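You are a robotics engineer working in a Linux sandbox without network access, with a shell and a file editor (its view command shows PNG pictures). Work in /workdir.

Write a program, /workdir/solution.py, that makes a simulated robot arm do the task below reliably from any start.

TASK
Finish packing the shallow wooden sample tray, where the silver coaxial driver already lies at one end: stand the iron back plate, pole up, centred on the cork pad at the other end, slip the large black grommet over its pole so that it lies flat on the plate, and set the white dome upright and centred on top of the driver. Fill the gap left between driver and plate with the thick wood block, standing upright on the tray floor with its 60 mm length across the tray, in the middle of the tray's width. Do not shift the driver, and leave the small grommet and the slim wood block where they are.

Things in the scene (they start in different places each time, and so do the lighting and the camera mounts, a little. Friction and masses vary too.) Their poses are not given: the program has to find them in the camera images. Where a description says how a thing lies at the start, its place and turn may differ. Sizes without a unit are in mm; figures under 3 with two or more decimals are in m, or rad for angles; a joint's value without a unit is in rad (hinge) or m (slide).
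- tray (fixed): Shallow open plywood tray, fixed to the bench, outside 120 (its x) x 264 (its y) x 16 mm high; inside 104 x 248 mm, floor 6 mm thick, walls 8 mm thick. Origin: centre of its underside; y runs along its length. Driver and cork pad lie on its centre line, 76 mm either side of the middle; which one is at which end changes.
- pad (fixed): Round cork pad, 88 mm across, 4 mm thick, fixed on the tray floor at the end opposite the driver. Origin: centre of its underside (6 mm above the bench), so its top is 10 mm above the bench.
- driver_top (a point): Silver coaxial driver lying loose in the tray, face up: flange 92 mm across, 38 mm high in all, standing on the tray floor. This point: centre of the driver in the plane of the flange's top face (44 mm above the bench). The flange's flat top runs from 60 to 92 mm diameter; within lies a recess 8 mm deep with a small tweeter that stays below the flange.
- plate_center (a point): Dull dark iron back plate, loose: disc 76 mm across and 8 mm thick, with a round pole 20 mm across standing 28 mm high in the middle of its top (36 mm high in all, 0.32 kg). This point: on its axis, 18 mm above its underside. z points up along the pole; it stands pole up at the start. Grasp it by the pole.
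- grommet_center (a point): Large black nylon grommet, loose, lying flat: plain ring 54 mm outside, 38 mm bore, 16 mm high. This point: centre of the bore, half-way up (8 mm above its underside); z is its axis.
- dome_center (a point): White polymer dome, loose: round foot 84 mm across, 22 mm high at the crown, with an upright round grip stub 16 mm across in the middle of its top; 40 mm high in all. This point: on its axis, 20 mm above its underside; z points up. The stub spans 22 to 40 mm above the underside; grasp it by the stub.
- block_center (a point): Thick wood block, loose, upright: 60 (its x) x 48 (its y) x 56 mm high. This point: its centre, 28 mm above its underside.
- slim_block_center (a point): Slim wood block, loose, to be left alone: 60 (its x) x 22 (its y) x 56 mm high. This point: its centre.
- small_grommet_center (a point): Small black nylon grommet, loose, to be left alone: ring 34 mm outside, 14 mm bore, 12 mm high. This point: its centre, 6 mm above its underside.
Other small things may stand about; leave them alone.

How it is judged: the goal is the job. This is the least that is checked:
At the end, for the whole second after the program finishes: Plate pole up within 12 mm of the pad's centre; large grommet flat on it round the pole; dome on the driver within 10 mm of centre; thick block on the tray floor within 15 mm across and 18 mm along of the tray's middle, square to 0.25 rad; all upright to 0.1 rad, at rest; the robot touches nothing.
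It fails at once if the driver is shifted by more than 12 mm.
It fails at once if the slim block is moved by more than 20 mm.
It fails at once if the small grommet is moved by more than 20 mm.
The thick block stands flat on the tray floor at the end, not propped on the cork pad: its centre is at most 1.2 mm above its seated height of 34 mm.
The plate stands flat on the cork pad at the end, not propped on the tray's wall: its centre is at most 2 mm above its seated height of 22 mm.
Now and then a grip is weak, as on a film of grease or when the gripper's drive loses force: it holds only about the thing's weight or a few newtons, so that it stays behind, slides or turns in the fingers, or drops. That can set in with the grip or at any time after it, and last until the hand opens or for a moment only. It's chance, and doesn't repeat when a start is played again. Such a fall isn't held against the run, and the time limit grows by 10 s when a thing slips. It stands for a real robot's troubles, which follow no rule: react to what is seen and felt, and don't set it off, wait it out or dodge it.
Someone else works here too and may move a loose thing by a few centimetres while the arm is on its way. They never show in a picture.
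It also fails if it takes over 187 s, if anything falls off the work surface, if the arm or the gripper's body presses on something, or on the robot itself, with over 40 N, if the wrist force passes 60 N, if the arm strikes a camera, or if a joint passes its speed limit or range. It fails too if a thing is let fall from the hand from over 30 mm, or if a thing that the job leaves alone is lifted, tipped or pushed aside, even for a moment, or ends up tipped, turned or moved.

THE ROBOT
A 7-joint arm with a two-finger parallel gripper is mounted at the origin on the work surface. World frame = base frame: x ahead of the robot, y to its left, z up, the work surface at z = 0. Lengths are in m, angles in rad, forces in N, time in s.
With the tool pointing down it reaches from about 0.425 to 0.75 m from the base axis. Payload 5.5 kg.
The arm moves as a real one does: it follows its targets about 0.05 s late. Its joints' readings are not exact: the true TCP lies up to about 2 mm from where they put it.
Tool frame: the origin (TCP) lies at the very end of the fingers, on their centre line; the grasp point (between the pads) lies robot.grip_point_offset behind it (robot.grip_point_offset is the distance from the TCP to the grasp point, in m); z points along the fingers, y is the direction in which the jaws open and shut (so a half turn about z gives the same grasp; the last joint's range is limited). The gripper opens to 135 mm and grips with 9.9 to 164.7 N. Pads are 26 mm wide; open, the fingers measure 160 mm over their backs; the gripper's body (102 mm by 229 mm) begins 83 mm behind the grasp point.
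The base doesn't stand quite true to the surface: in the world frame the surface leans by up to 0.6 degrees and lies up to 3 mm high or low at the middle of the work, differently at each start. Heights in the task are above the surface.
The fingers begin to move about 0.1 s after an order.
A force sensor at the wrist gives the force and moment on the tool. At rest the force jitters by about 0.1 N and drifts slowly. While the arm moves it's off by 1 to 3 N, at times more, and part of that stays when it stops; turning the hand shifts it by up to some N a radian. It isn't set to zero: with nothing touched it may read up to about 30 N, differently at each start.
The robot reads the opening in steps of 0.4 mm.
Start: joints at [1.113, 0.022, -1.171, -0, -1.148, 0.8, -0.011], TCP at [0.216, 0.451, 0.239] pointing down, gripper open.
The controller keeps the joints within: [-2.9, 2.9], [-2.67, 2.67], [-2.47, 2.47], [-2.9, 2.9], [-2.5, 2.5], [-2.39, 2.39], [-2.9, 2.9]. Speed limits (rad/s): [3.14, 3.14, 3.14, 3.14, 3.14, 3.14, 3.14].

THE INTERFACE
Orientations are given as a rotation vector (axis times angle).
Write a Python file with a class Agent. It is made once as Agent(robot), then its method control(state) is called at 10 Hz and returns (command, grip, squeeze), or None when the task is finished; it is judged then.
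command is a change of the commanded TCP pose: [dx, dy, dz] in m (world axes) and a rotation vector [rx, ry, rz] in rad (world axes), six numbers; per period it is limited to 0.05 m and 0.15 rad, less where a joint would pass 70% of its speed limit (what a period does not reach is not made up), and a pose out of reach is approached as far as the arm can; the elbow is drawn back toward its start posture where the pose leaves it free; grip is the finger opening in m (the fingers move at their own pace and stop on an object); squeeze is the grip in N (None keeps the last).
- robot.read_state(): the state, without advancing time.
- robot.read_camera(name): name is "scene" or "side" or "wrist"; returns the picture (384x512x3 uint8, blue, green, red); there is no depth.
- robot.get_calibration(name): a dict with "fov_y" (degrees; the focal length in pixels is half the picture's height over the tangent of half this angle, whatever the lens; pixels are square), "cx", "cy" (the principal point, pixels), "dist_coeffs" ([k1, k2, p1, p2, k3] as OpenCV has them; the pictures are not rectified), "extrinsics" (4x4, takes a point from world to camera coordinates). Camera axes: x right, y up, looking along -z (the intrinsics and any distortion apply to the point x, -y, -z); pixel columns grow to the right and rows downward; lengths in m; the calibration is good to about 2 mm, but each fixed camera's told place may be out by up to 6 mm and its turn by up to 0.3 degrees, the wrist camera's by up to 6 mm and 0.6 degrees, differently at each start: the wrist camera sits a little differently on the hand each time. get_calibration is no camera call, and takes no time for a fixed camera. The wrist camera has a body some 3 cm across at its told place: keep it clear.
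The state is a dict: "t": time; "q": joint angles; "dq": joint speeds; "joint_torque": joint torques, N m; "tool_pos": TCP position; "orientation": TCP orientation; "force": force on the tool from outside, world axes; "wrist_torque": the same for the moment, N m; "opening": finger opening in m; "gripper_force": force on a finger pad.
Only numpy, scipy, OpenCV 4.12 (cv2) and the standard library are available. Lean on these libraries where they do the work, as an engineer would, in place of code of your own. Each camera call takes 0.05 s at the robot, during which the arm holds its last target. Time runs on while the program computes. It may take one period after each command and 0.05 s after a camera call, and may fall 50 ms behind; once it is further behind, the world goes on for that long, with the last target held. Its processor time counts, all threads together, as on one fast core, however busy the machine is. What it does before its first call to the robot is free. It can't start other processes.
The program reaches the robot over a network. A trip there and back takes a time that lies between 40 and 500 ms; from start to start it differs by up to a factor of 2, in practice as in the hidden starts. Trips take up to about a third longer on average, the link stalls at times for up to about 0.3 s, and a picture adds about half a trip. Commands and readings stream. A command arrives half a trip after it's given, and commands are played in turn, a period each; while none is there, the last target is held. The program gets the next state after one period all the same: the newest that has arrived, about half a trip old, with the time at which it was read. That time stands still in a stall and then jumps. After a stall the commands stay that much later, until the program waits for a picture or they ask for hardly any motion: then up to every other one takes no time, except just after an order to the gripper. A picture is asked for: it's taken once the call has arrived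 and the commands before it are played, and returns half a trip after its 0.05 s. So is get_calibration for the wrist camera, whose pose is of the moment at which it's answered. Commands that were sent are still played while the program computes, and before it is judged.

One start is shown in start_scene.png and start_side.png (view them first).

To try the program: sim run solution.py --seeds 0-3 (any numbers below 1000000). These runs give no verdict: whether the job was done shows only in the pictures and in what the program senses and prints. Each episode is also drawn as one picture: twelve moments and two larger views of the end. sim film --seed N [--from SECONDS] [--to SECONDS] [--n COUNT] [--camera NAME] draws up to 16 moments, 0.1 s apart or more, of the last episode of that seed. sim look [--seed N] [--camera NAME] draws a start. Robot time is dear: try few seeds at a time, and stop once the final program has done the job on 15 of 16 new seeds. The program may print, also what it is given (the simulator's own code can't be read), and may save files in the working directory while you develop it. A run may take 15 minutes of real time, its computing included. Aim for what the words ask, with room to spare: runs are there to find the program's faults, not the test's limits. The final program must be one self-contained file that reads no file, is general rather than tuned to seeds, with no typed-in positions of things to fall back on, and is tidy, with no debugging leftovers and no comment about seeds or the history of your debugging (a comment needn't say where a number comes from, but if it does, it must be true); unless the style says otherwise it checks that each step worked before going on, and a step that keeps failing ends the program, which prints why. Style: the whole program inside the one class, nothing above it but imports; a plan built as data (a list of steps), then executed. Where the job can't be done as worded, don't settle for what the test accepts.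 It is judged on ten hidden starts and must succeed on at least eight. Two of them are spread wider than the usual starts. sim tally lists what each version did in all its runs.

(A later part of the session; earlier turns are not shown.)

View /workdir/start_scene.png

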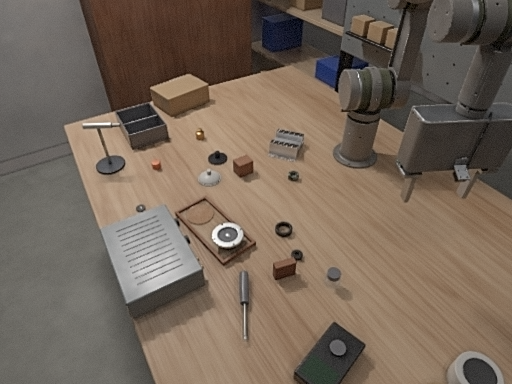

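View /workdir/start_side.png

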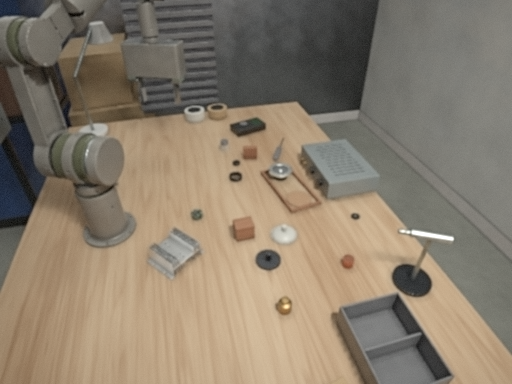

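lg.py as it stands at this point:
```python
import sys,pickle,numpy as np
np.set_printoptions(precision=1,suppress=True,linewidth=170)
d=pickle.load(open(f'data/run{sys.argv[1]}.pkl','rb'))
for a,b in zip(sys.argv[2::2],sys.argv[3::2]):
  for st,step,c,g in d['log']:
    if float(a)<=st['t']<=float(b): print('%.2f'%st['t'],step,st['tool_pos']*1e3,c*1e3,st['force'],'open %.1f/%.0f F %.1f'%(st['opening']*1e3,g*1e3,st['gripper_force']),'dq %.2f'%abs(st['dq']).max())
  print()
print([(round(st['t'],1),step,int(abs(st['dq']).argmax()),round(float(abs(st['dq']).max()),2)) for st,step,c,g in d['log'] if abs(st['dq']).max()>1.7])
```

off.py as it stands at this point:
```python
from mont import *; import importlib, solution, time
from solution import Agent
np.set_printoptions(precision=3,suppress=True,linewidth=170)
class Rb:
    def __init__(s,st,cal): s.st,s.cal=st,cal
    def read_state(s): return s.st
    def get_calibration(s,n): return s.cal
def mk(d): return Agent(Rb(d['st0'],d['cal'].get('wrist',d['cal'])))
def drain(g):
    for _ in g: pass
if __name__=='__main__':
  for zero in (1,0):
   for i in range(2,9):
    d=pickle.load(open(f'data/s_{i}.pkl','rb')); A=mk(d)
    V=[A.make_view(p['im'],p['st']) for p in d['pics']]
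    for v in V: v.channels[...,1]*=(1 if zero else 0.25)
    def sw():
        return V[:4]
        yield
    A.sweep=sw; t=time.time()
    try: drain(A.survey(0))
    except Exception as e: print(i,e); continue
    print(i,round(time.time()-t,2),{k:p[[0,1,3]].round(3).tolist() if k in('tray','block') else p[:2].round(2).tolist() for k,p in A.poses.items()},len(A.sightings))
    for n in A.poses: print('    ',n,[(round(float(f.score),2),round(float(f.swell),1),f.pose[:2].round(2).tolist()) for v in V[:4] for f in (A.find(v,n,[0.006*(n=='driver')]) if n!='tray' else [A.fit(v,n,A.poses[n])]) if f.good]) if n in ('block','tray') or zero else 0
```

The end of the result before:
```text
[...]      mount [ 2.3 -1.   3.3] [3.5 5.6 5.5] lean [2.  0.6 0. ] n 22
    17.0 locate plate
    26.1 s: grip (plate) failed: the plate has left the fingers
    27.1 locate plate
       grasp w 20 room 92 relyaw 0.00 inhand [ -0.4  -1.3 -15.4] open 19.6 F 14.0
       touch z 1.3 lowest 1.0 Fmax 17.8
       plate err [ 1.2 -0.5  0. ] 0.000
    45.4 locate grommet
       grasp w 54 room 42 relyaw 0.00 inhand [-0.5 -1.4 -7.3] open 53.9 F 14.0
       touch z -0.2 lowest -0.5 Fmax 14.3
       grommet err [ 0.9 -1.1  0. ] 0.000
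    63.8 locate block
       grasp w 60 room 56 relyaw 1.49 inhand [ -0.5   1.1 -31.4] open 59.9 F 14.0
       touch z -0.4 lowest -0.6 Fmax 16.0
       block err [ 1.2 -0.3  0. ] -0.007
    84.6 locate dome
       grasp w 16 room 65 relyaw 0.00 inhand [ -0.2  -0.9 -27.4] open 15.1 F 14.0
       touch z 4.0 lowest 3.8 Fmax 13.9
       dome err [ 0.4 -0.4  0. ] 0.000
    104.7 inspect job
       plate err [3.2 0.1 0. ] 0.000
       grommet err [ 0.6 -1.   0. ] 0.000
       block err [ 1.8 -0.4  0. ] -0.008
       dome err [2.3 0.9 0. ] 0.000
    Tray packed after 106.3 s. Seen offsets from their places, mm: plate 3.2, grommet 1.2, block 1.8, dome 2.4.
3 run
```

```bash
cd /workdir && cat show.py; python3 - <<'E'
import pickle,numpy as np
np.set_printoptions(precision=1,suppress=True,linewidth=170)
for n,key in ((13,'block'),(15,'dome')):
    D=pickle.load(open(f'data/run{n}.pkl','rb'))
    for i,v in enumerate(D['views']): print(n,i,v['step'],'%.1f'%v['st']['t'])
    for f in D['fits']:
        if key in f['name'] and f['step'].split()[0] in('verify','locate','inspect','carry') and 'pose' in f: print(f['i'],f['step'],f['name'],f['good'],f['pose']*1e3,'%.2f %.2f %.2f %.2f'%(f['score'],f['seen'],f['swell'],f['merit']))
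E
ls pics | tail
```

```text
import sys
from off import *
def tile(A,d,i,zoom=1):
    r=d['views'][i]; A.mount,A.bench=r['mount'],r['bench']; v=A.make_view(r['im'],r['st'])
    im=cv2.remap(r['im'],*A.rectify,cv2.INTER_LINEAR); im[np.isnan(v.channels[...,0])]=(im[np.isnan(v.channels[...,0])]*0.8).astype(np.uint8)
    im=cv2.resize(im,None,fx=zoom,fy=zoom,interpolation=cv2.INTER_CUBIC); y=32
    F=[f for f in d['fits'] if f['i']==i and 'pose' in f]; part=r['step'].split()[-1]
    F=[f for f in F if f['name'].endswith(part) or part=='job' or (part=='tray' and f['good'])]
    for f in sorted(F,key=lambda f:-f['score'])[:4 if part in('tray','job') else 1]:
        A.mount,A.bench=f['mount'],f['bench']; P,eye=A.camera(v)
        for p in A.outline(A.models[f['name']],f['pose'],P,eye)[1]: cv2.circle(im,tuple((((p+.5)*zoom-.5)*16).astype(int)),12,(0,255,0) if f['good'] else (0,0,255),-1,cv2.LINE_AA,4)
        cv2.putText(im,'%s sc%.2f seen%.2f sw%.1f g%.1f l%.1f d%.1f'%(f['name'],f['score'],f['seen'],f['swell'],f['grey'],f['light'],np.linalg.norm((f['pose']-f['start'])[:2])*1e3),(4,y),0,0.5,(255,255,255),1,cv2.LINE_AA); y+=16
    cv2.putText(im,'%d %.1fs %s'%(i,r['st']['t'],r['step']),(4,15),0,0.5,(0,255,255),1,cv2.LINE_AA)
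    return im
if __name__=='__main__':
    d=pickle.load(open(f'data/run{sys.argv[1]}.pkl','rb')); A=mk(d)
    idx=eval(sys.argv[2]) if len(sys.argv)>2 else range(8,len(d['views']))
    idx=[i for i in idx if i<len(d['views'])]; z=2 if len(idx)<=4 else 1
    cv2.imwrite('m0.png',mont([tile(A,d,i,z) for i in idx],2 if z==2 else 4 if len(idx)<=16 else 5))
13 0 survey tray 2.0
13 1 survey tray 3.8
13 2 survey tray 5.6
13 3 survey tray 7.3
13 4 survey tray 9.0
13 5 study_tray tray 12.6
13 6 study_tray tray 16.3
13 7 locate plate 19.2
13 8 approach plate 22.2
13 9 grip plate 25.0
13 10 carry plate 28.0
13 11 verify plate 37.2
13 12 locate grommet 39.2
13 13 approach grommet 42.2
13 14 grip grommet 44.5
13 15 grip grommet 46.6
13 16 carry grommet 49.3
13 17 verify grommet 58.0
13 18 locate block 60.8
13 19 approach block 63.2
13 20 grip block 66.1
13 21 carry block 69.0
13 22 verify block 77.5
13 23 locate block 78.8
13 24 locate dome 80.6
13 25 approach dome 83.3
13 26 grip dome 85.8
13 27 carry dome 88.2
13 28 verify dome 96.5
13 29 inspect job 98.0
18 locate block block True [544.2 343.8   0.  258.5   0.    0. ] 0.82 1.00 -0.26 0.81
18 locate block block True [660.9 374.1   0.  230.3   0.    0. ] 0.66 0.83 -1.71 0.52
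18 locate block block False [551.4 318.2   0.  276.9   0.    0. ] 0.52 1.00 -0.63 0.49
18 locate block block False [ 637.2  350.7    0.  1076.3    0.     0. ] 0.38 0.91 -1.81 0.27
18 locate block block True [544.2 343.8   0.  258.6   0.    0. ] 0.82 1.00 -0.26 0.81
21 carry block block True [ 557.5   99.9   75.2 -118.3    2.1    0.8] 0.99 0.28 -0.00 0.52
22 verify block block True [  559.     99.5     6.  -3260.8     0.      0. ] 0.72 1.00 -0.01 0.72
22 verify block block True [  559.8   105.4     6.  -3264.1     0.      0. ] 0.78 1.00 -0.10 0.77
22 verify block block True [  559.7   105.4     6.  -3263.9     0.      0. ] 0.75 1.00 -0.16 0.75
22 verify block block True [  559.8   105.4     6.  -3265.1     0.      0. ] 0.75 1.00 -0.16 0.74
22 verify block block False [  550.5   100.9     6.  -3168.7     0.      0. ] 0.38 1.00 1.55 0.30
22 verify block block True [  558.     92.      6.  -3287.8     0.      0. ] 0.71 1.00 0.68 0.68
22 verify block block True [  559.     99.6     6.  -3262.3     0.      0. ] 0.73 1.00 -0.00 0.73
23 locate block block True [  559.     99.5     6.  -3266.6     0.      0. ] 0.83 1.00 0.19 0.82
23 locate block block True [  559.     99.5     6.  -3267.3     0.      0. ] 0.84 1.00 0.23 0.82
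23 locate block block True [  559.     99.5     6.  -3266.2     0.      0. ] 0.83 1.00 0.19 0.82
23 locate block block True [  559.     99.5     6.  -3266.2     0.      0. ] 0.83 1.00 0.19 0.82
23 locate block block True [  559.     99.3     6.  -3266.7     0.      0. ] 0.86 1.00 0.07 0.85
23 locate block block True [  558.2    92.6     6.  -3263.1     0.      0. ] 0.79 1.00 0.21 0.77
23 locate block block True [  559.     99.4     6.  -3265.5     0.      0. ] 0.84 1.00 0.12 0.84
29 inspect job block True [  559.7    97.9     6.  -3270.6     0.      0. ] 0.90 1.00 -0.06 0.90
29 inspect job block True [  559.7    97.9     6.  -3270.7     0.      0. ] 0.90 1.00 -0.06 0.89
29 inspect job block False [  560.6   104.9     6.  -3261.2     0.      0. ] 0.58 1.00 -0.63 0.55
29 inspect job block True [  559.7    97.9     6.  -3270.1     0.      0. ] 0.90 1.00 -0.09 0.89
29 inspect job block True [  559.7    97.9     6.  -3269.7     0.      0. ] 0.91 1.00 -0.13 0.90
29 inspect job block True [  559.7    97.9     6.  -3270.4     0.      0. ] 0.90 1.00 -0.06 0.89
29 inspect job block True [  559.7    97.9     6.  -3270.6     0.      0. ] 0.90 1.00 -0.06 0.89
15 0 survey tray 2.0
15 1 survey tray 3.9
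15 2 survey tray 5.7
15 3 survey tray 7.5
15 4 survey tray 9.6
15 5 study_tray tray 13.2
15 6 study_tray tray 17.0
15 7 locate plate 19.8
15 8 approach plate 22.7
15 9 grip plate 25.4
15 10 locate plate 28.9
15 11 approach plate 31.6
15 12 grip plate 34.3
15 13 carry plate 36.9
15 14 verify plate 45.4
15 15 locate grommet 47.4
15 16 approach grommet 50.3
15 17 grip grommet 52.7
15 18 carry grommet 55.3
15 19 verify grommet 63.8
15 20 locate block 66.8
15 21 approach block 69.4
15 22 grip block 72.2
15 23 carry block 75.7
15 24 verify block 84.6
15 25 locate dome 87.5
15 26 approach dome 90.4
15 27 grip dome 92.8
15 28 carry dome 97.7
15 29 verify dome 104.7
15 30 inspect job 106.3
25 locate dome dome True [ 500.4 -313.5    0.     0.     0.     0. ] 0.99 1.00 -0.17 0.98
25 locate dome dome True [ 500.4 -313.5    0.     0.     0.     0. ] 0.99 1.00 -0.17 0.98
28 carry dome dome True [635.  218.1  77.1 891.4  -0.1   0.2] 0.64 0.72 -0.60 0.51
28 carry dome packed dome True [634.9 218.   77.1 891.4  -0.1   0.2] 0.39 0.55 0.14 0.28
29 verify dome packed dome True [  634.9   218.5    44.  -3367.3     0.      0. ] 0.62 1.00 -0.16 0.61
29 verify dome packed dome True [  636.3   218.     44.  -3367.3     0.      0. ] 0.48 1.00 -0.65 0.45
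29 verify dome packed dome False [  642.9   225.4    44.  -3367.3     0.      0. ] 0.30 1.00 1.97 0.21
29 verify dome packed dome False [  634.5   224.7    44.  -3367.3     0.      0. ] 0.23 1.00 -1.75 0.14
29 verify dome packed dome True [  634.4   218.2    44.  -3367.3     0.      0. ] 0.54 1.00 -0.68 0.51
29 verify dome packed dome True [  634.6   218.4    44.  -3367.3     0.      0. ] 0.59 1.00 -0.39 0.57
29 verify dome packed dome True [  635.3   218.3    44.  -3367.3     0.      0. ] 0.52 1.00 -0.25 0.51
30 inspect job packed dome True [  637.    220.     44.  -3367.3     0.      0. ] 0.65 1.00 -0.63 0.61
30 inspect job packed dome True [  637.    220.     44.  -3367.3     0.      0. ] 0.64 1.00 -0.64 0.61
30 inspect job packed dome True [  637.    220.     44.  -3367.3     0.      0. ] 0.65 1.00 -0.65 0.61
30 inspect job packed dome False [  631.9   224.8    44.  -3367.3     0.      0. ] 0.26 1.00 -2.29 0.14
30 inspect job packed dome False [  622.9   214.9    44.  -3367.3     0.      0. ] 0.26 1.00 1.68 0.17
30 inspect job packed dome False [  625.3   205.8    44.  -3367.3     0.      0. ] 0.30 1.00 -0.32 0.29
30 inspect job packed dome True [  636.8   219.8    44.  -3367.3     0.      0. ] 0.65 1.00 -0.58 0.62
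look_17.png
look_18.png
look_2.png
look_3.png
look_4.png
look_5.png
look_6.png
look_7.png
look_8.png
look_9.png
```

```bash
cd /workdir && python3 show.py 13 "[22,23,29,18]" && cp m0.png m1.png && python3 show.py 15 "[27,28,29,30]"; python3 lg.py 15 97 104
```

View /workdir/m1.png

View /workdir/m0.png

```text
97.09 carry dome [639.2 196.7 102.8] [634.9 218.9 102.3] [-2.1 -1.2  2.3] open 15.1/1 F 14.0 dq 0.16
97.13 carry dome [638.5 200.8 102.8] [634.9 218.9 102.3] [-2.2 -1.3  2.7] open 15.1/1 F 14.0 dq 0.14
97.81 set_down dome [635.1 219.1 102.8] [634.9 218.9  99.4] [-1.4 -1.6  2.9] open 15.1/1 F 14.0 dq 0.00
97.93 set_down dome [635.1 219.1 102.8] [634.9 218.9  93.2] [-1.4 -1.6  3.1] open 15.1/1 F 14.0 dq 0.00
98.03 set_down dome [635.1 219.1 102.8] [634.9 218.9  87. ] [-1.4 -1.6  3. ] open 15.1/1 F 14.0 dq 0.00
98.13 set_down dome [635.1 219.1 102.8] [634.9 218.9  84.2] [-1.4 -1.7  2.9] open 15.1/1 F 14.0 dq 0.00
98.23 set_down dome [635.  219.1 100.5] [634.9 218.9  84.2] [-1.7 -1.8  4.5] open 15.1/1 F 14.0 dq 0.11
98.31 set_down dome [635.1 219.1  94.6] [634.9 218.9  84.2] [-1.5 -1.1  3.1] open 15.1/1 F 14.0 dq 0.14
98.42 set_down dome [634.9 219.   87.2] [634.9 218.9  84.2] [-1.6 -1.   3. ] open 15.1/1 F 14.0 dq 0.07
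98.53 set_down dome [634.8 219.   85.2] [634.9 218.9  84.2] [-1.5 -1.6  2.9] open 15.1/1 F 14.0 dq 0.01
98.61 set_down dome [634.9 219.1  85. ] [634.9 218.9  83.9] [-1.5 -1.5  2.9] open 15.1/1 F 14.0 dq 0.01
98.71 set_down dome [635.  219.1  84.8] [634.9 218.9  83.6] [-1.5 -1.2  2.8] open 15.1/1 F 14.0 dq 0.00
98.83 set_down dome [635.  219.1  84.6] [634.9 218.9  83.3] [-1.5 -1.5  2.9] open 15.1/1 F 14.0 dq 0.00
98.94 set_down dome [635.1 219.1  84.5] [634.9 218.9  83. ] [-1.5 -1.4  3.1] open 15.1/1 F 14.0 dq 0.01
99.02 set_down dome [635.1 219.1  84.2] [634.9 218.9  82.7] [-1.6 -1.5  3. ] open 15.1/1 F 14.0 dq 0.01
99.10 set_down dome [635.1 219.1  84. ] [634.9 218.9  82.4] [-1.4 -1.5  3.3] open 15.1/1 F 14.0 dq 0.01
99.20 set_down dome [635.1 219.1  83.7] [634.9 218.9  82.1] [-1.4 -1.5  3.2] open 15.1/1 F 14.0 dq 0.01
99.33 set_down dome [634.9 219.7  83.4] [634.9 218.9  81.8] [-1.5 -1.2  3.2] open 15.1/1 F 14.0 dq 0.01
99.35 set_down dome [634.8 219.8  83.3] [634.9 218.9  81.5] [-1.5 -1.5  3. ] open 15.1/1 F 14.0 dq 0.01
99.45 set_down dome [634.8 219.8  83.2] [634.9 218.9  81.2] [-1.8 -1.4  3.2] open 15.1/1 F 14.0 dq 0.00
99.57 set_down dome [634.8 219.8  82.9] [634.9 218.9  80.9] [-1.5 -1.6  3. ] open 15.1/1 F 14.0 dq 0.01
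99.73 set_down dome [634.8 219.7  82.5] [634.9 218.9  80.6] [-1.4 -1.5  3.2] open 15.1/1 F 14.0 dq 0.01
99.83 set_down dome [634.8 219.7  82.2] [634.9 218.9  79. ] [-1.5 -1.6  3. ] open 15.1/1 F 14.0 dq 0.01
99.93 set_down dome [634.8 219.7  82. ] [634.9 218.9  76.2] [-1.6 -1.8  3.2] open 15.1/1 F 14.0 dq 0.01
100.02 set_down dome [634.8 219.7  81.8] [634.9 218.9  74.7] [-1.5 -1.7  3.2] open 15.1/1 F 14.0 dq 0.00
100.12 set_down dome [634.8 219.7  81.5] [634.9 218.9  74.4] [-1.8 -1.8  3.5] open 15.1/1 F 14.0 dq 0.01
100.22 set_down dome [635.2 219.9  79.9] [634.9 218.9  74.1] [-1.  -1.3  3.4] open 15.1/1 F 14.0 dq 0.04
100.30 set_down dome [635.  219.8  77.6] [634.9 218.9  73.8] [-1.2 -1.2  2.9] open 15.1/1 F 14.0 dq 0.05
100.40 set_down dome [634.8 219.7  75.3] [634.9 218.9  73.5] [-1.4 -1.8  3. ] open 15.1/1 F 14.0 dq 0.02
100.53 set_down dome [634.8 219.7  74.7] [634.9 218.9  73.2] [-1.5 -1.9  3.3] open 15.1/1 F 14.0 dq 0.00
100.61 set_down dome [634.9 219.8  74.6] [634.9 218.9  72.9] [-1.5 -1.6  3.2] open 15.1/1 F 14.0 dq 0.01
100.71 set_down dome [634.9 219.8  74.3] [634.9 218.9  72.6] [-1.5 -1.8  3.4] open 15.1/1 F 14.0 dq 0.01
100.78 set_down dome [634.9 219.8  74.2] [634.9 218.9  72.3] [-1.6 -1.8  3.4] open 15.1/1 F 14.0 dq 0.00
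100.86 set_down dome [634.9 219.8  74. ] [634.9 218.9  72. ] [-1.5 -1.8  3.4] open 15.1/1 F 14.0 dq 0.00
100.96 set_down dome [634.9 219.8  73.8] [634.9 218.9  71.7] [-1.7 -1.7  3.8] open 15.1/1 F 14.0 dq 0.01
101.13 set_down dome [634.9 219.8  73.7] [634.9 218.9  71.4] [-3.3 -2.3 13.2] open 15.1/1 F 14.0 dq 0.00
101.22 set_down dome [635.  219.8  73.6] [634.9 218.9  74. ] [-4.2 -2.4 16.2] open 15.1/1 F 14.0 dq 0.00
101.32 set_down dome [635.  219.8  73.6] [634.9 218.9  74. ] [-4.7 -2.7 16.5] open 15.1/1 F 14.0 dq 0.00
101.39 set_down dome [635.  219.8  73.6] [634.9 218.9  74. ] [-5.2 -2.9 16.9] open 15.1/38 F 14.0 dq 0.00
101.50 set_down dome [635.2 219.9  73.6] [634.9 218.9  74. ] [-4.9 -3.  16.5] open 15.1/38 F 14.0 dq 0.00
101.62 set_down dome [635.2 219.9  73.6] [634.9 218.9  74. ] [-4.9 -2.7 16.5] open 15.1/38 F 14.0 dq 0.00
101.74 set_down dome [635.2 219.9  73.6] [634.9 218.9  74. ] [-4.9 -2.9 16.4] open 15.1/38 F 14.0 dq 0.00
101.84 set_down dome [635.1 219.9  73.5] [634.9 218.9  74. ] [-1.7 -1.4  3.3] open 26.4/38 F 0.0 dq 0.00
101.90 set_down dome [635.1 219.9  73.5] [634.9 218.9  74. ] [-2.1 -1.8  3.8] open 34.3/38 F 0.0 dq 0.00
102.04 set_down dome [635.2 219.9  73.5] [634.9 218.9  74. ] [-1.4 -1.7  4.1] open 37.7/38 F 0.0 dq 0.00
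102.12 set_down dome [635.2 219.9  73.5] [634.9 218.9  77.5] [-1.5 -1.7  4.1] open 38.1/38 F 0.0 dq 0.00
102.22 set_down dome [635.2 219.9  73.5] [634.9 218.9  86.7] [-1.6 -1.8  4. ] open 38.1/38 F 0.0 dq 0.00
102.28 set_down dome [635.2 219.9  73.5] [634.9 218.9  99.3] [-1.7 -1.7  4. ] open 38.1/38 F 0.0 dq 0.00
102.43 set_down dome [635.2 219.8  73.6] [635.  218.9 113. ] [-2.8 -1.6  2.9] open 38.1/38 F 0.0 dq 0.02
102.52 set_down dome [636.6 219.6  76. ] [635.  218.8 125.5] [-1.5 -1.9  1.9] open 38.1/38 F 0.0 dq 0.11
102.59 set_down dome [636.5 219.5  81.7] [635.  218.8 134.7] [-1.4 -1.5  3.6] open 38.1/38 F 0.0 dq 0.18
102.67 set_down dome [635.6 219.2  89.3] [635.  218.8 138.3] [-1.8 -2.   3.4] open 38.1/38 F 0.0 dq 0.23
102.82 verify dome [634.7 218.9 108.5] [638.2 219.9 138.3] [-1.7 -1.8  4.1] open 38.1/135 F 0.0 dq 0.25
102.93 verify dome [635.2 219.  124.9] [646.1 222.4 138.2] [-2.3 -1.4  4.3] open 38.1/135 F 0.0 dq 0.20
102.98 verify dome [635.4 219.1 130.5] [656.3 225.7 138.2] [-1.8 -1.4  4. ] open 38.1/135 F 0.0 dq 0.18
103.08 verify dome [635.5 219.1 137.2] [666.6 229.  138.2] [-1.7 -2.1  4. ] open 38.1/135 F 0.0 dq 0.06
103.18 verify dome [636.1 219.3 141.4] [674.5 231.6 138.2] [-3.  -2.1  4.1] open 38.1/135 F 0.0 dq 0.13
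103.32 verify dome [644.2 222.  143.5] [677.7 232.6 138.2] [-2.3 -0.8  4. ] open 56.6/135 F 0.0 dq 0.34
103.43 verify dome [656.1 226.  142.9] [677.7 232.6 138.2] [-1.7 -1.6  3.3] open 79.9/135 F 0.0 dq 0.42
103.47 verify dome [660.3 227.4 142.8] [677.7 232.6 138.2] [-1.1 -1.7  3.7] open 88.2/135 F 0.0 dq 0.43
103.58 verify dome [669.6 230.5 142.6] [677.7 232.6 138.2] [-1.6 -1.3  3.4] open 108.2/135 F 0.0 dq 0.35
103.72 verify dome [676.8 232.9 141.8] [677.7 232.6 138.2] [-1.  -1.1  4.2] open 132.0/135 F 0.0 dq 0.09
103.74 verify dome [677.2 233.1 141.4] [677.7 232.6 138.2] [-1.2 -0.9  4.2] open 133.5/135 F 0.0 dq 0.04
103.93 verify dome [677.7 233.3 140.4] [677.7 232.6 138.2] [-1.5 -1.2  3.8] open 135.0/135 F 0.0 dq 0.02

[]
```

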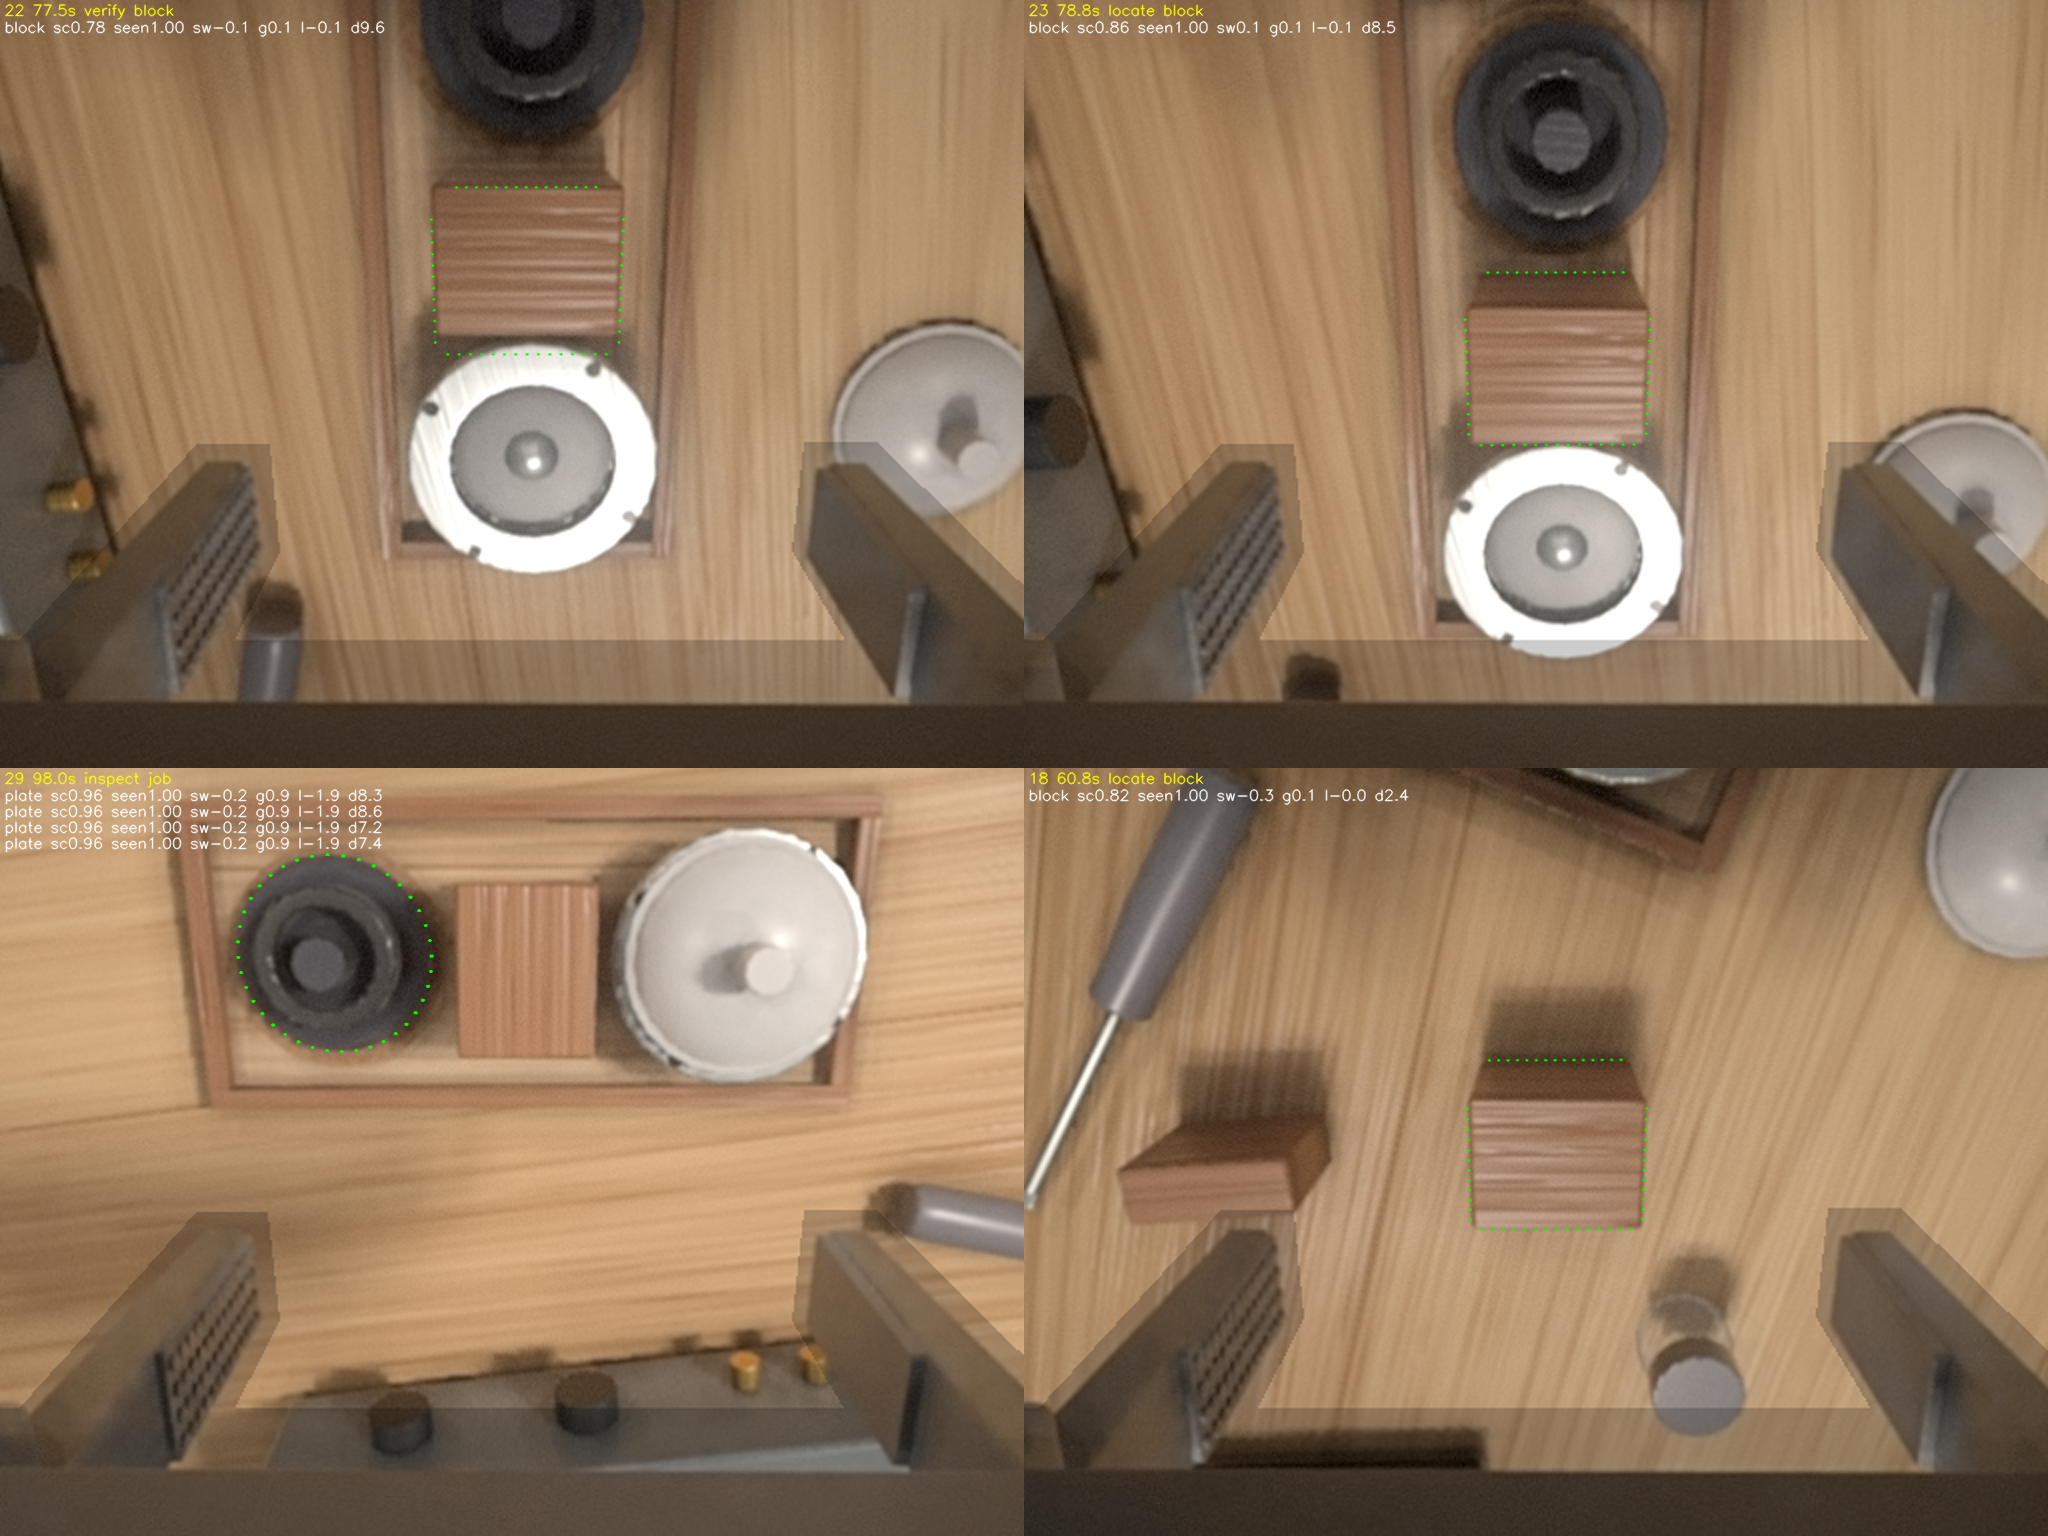

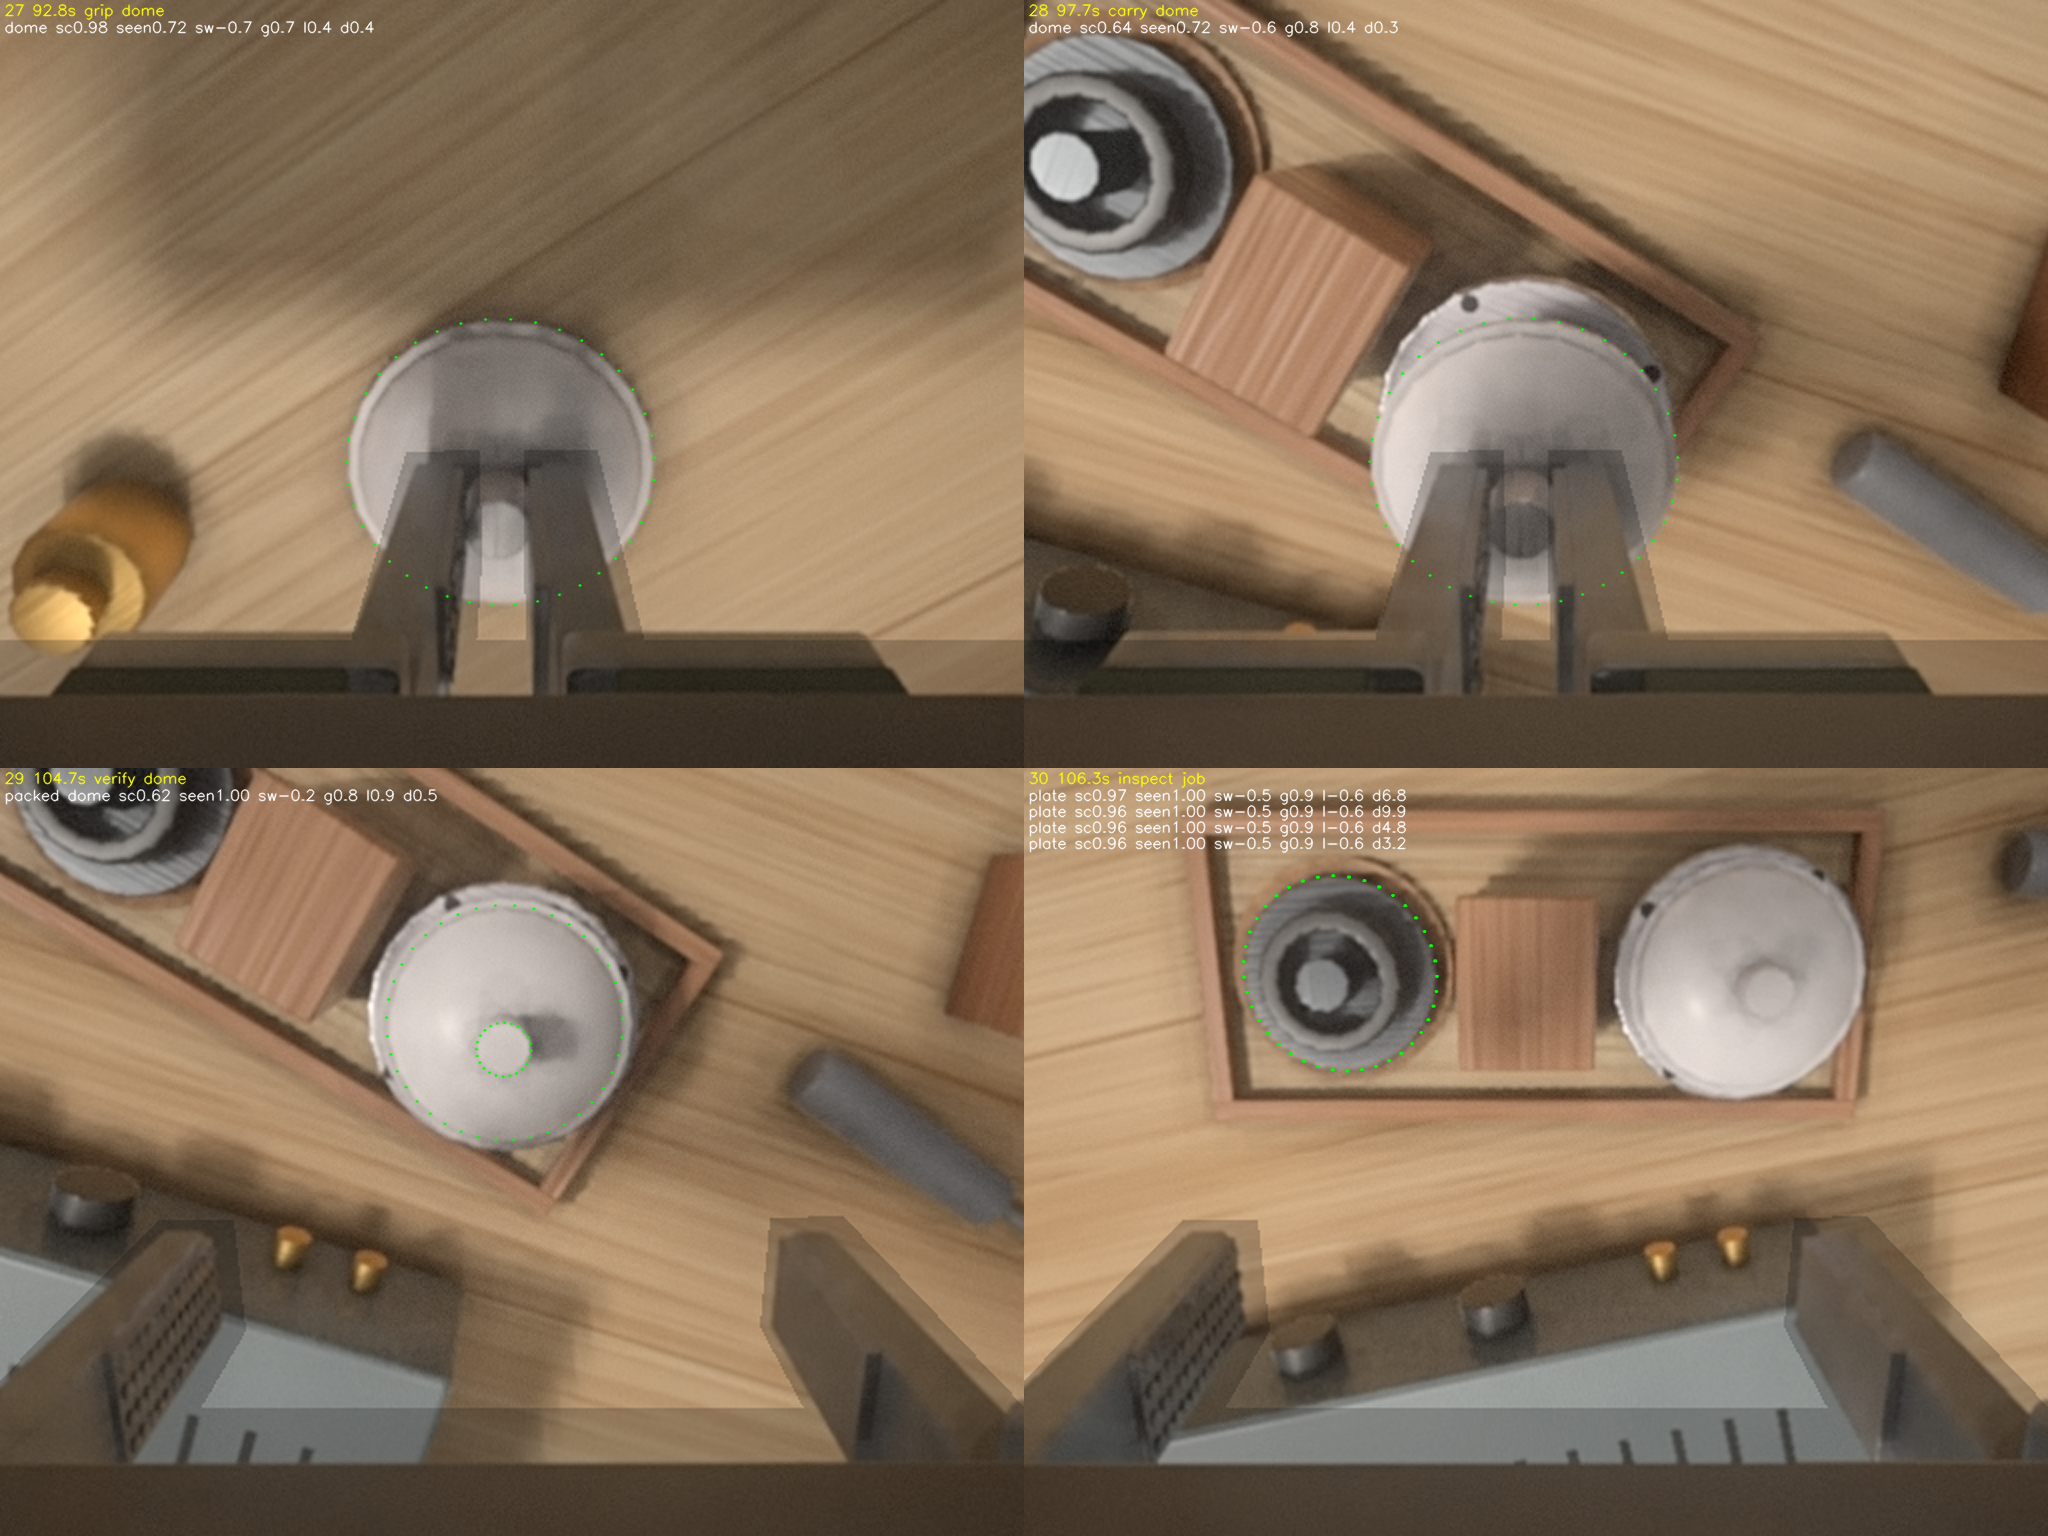

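```bash
cd /workdir && python3 - <<'E'
from off import *
np.set_printoptions(precision=1,suppress=True,linewidth=170)
d=pickle.load(open('data/run13.pkl','rb')); A=mk(d)
print((A.HAND_TO_TOOL@A.told_mount)[:3,3]*1e3)
for name,z in (('block',.006),('plate',.01),('packed dome',.044)):
  for b in (0.045,0.06,0.07):
    tool=A.pose_frame(np.array([0.55+b,0,.14,0,0,0]))@A.HAND_TO_TOOL
    A.bench=np.eye(4); P,eye=A.camera(SimpleNamespace(tool=tool) if 'SimpleNamespace' in dir() else type('V',(),dict(tool=tool)))
    px=A.outline(A.models[name],np.array([.55,0,z,np.pi/2,0,0]),P,eye)[1]
    print(name,b,(eye[0]-.55)*1e3,px[:,1].min(),px[:,1].max())
E
```

```text
[-96.8  -0.5 195.2]
block 0.045 -51.830881361991764 87.58565411888593 169.53846005122412
block 0.06 -36.83088136199175 66.78953039318135 147.19785094417307
block 0.07 -26.830881361991743 52.590183250344225 131.89342131746594
plate 0.045 -51.830881361991764 68.94857690014034 171.7789117603042
plate 0.06 -36.83088136199175 46.791973158284875 152.64227946706532
plate 0.07 -26.830881361991743 31.644988679422188 139.5831622726734
packed dome 0.045 -51.830881361991764 68.57149212943528 185.09785279960866
packed dome 0.06 -36.83088136199175 44.13537787851587 164.41898264077696
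packed dome 0.07 -26.830881361991743 27.387030794137306 150.2773961122522
```

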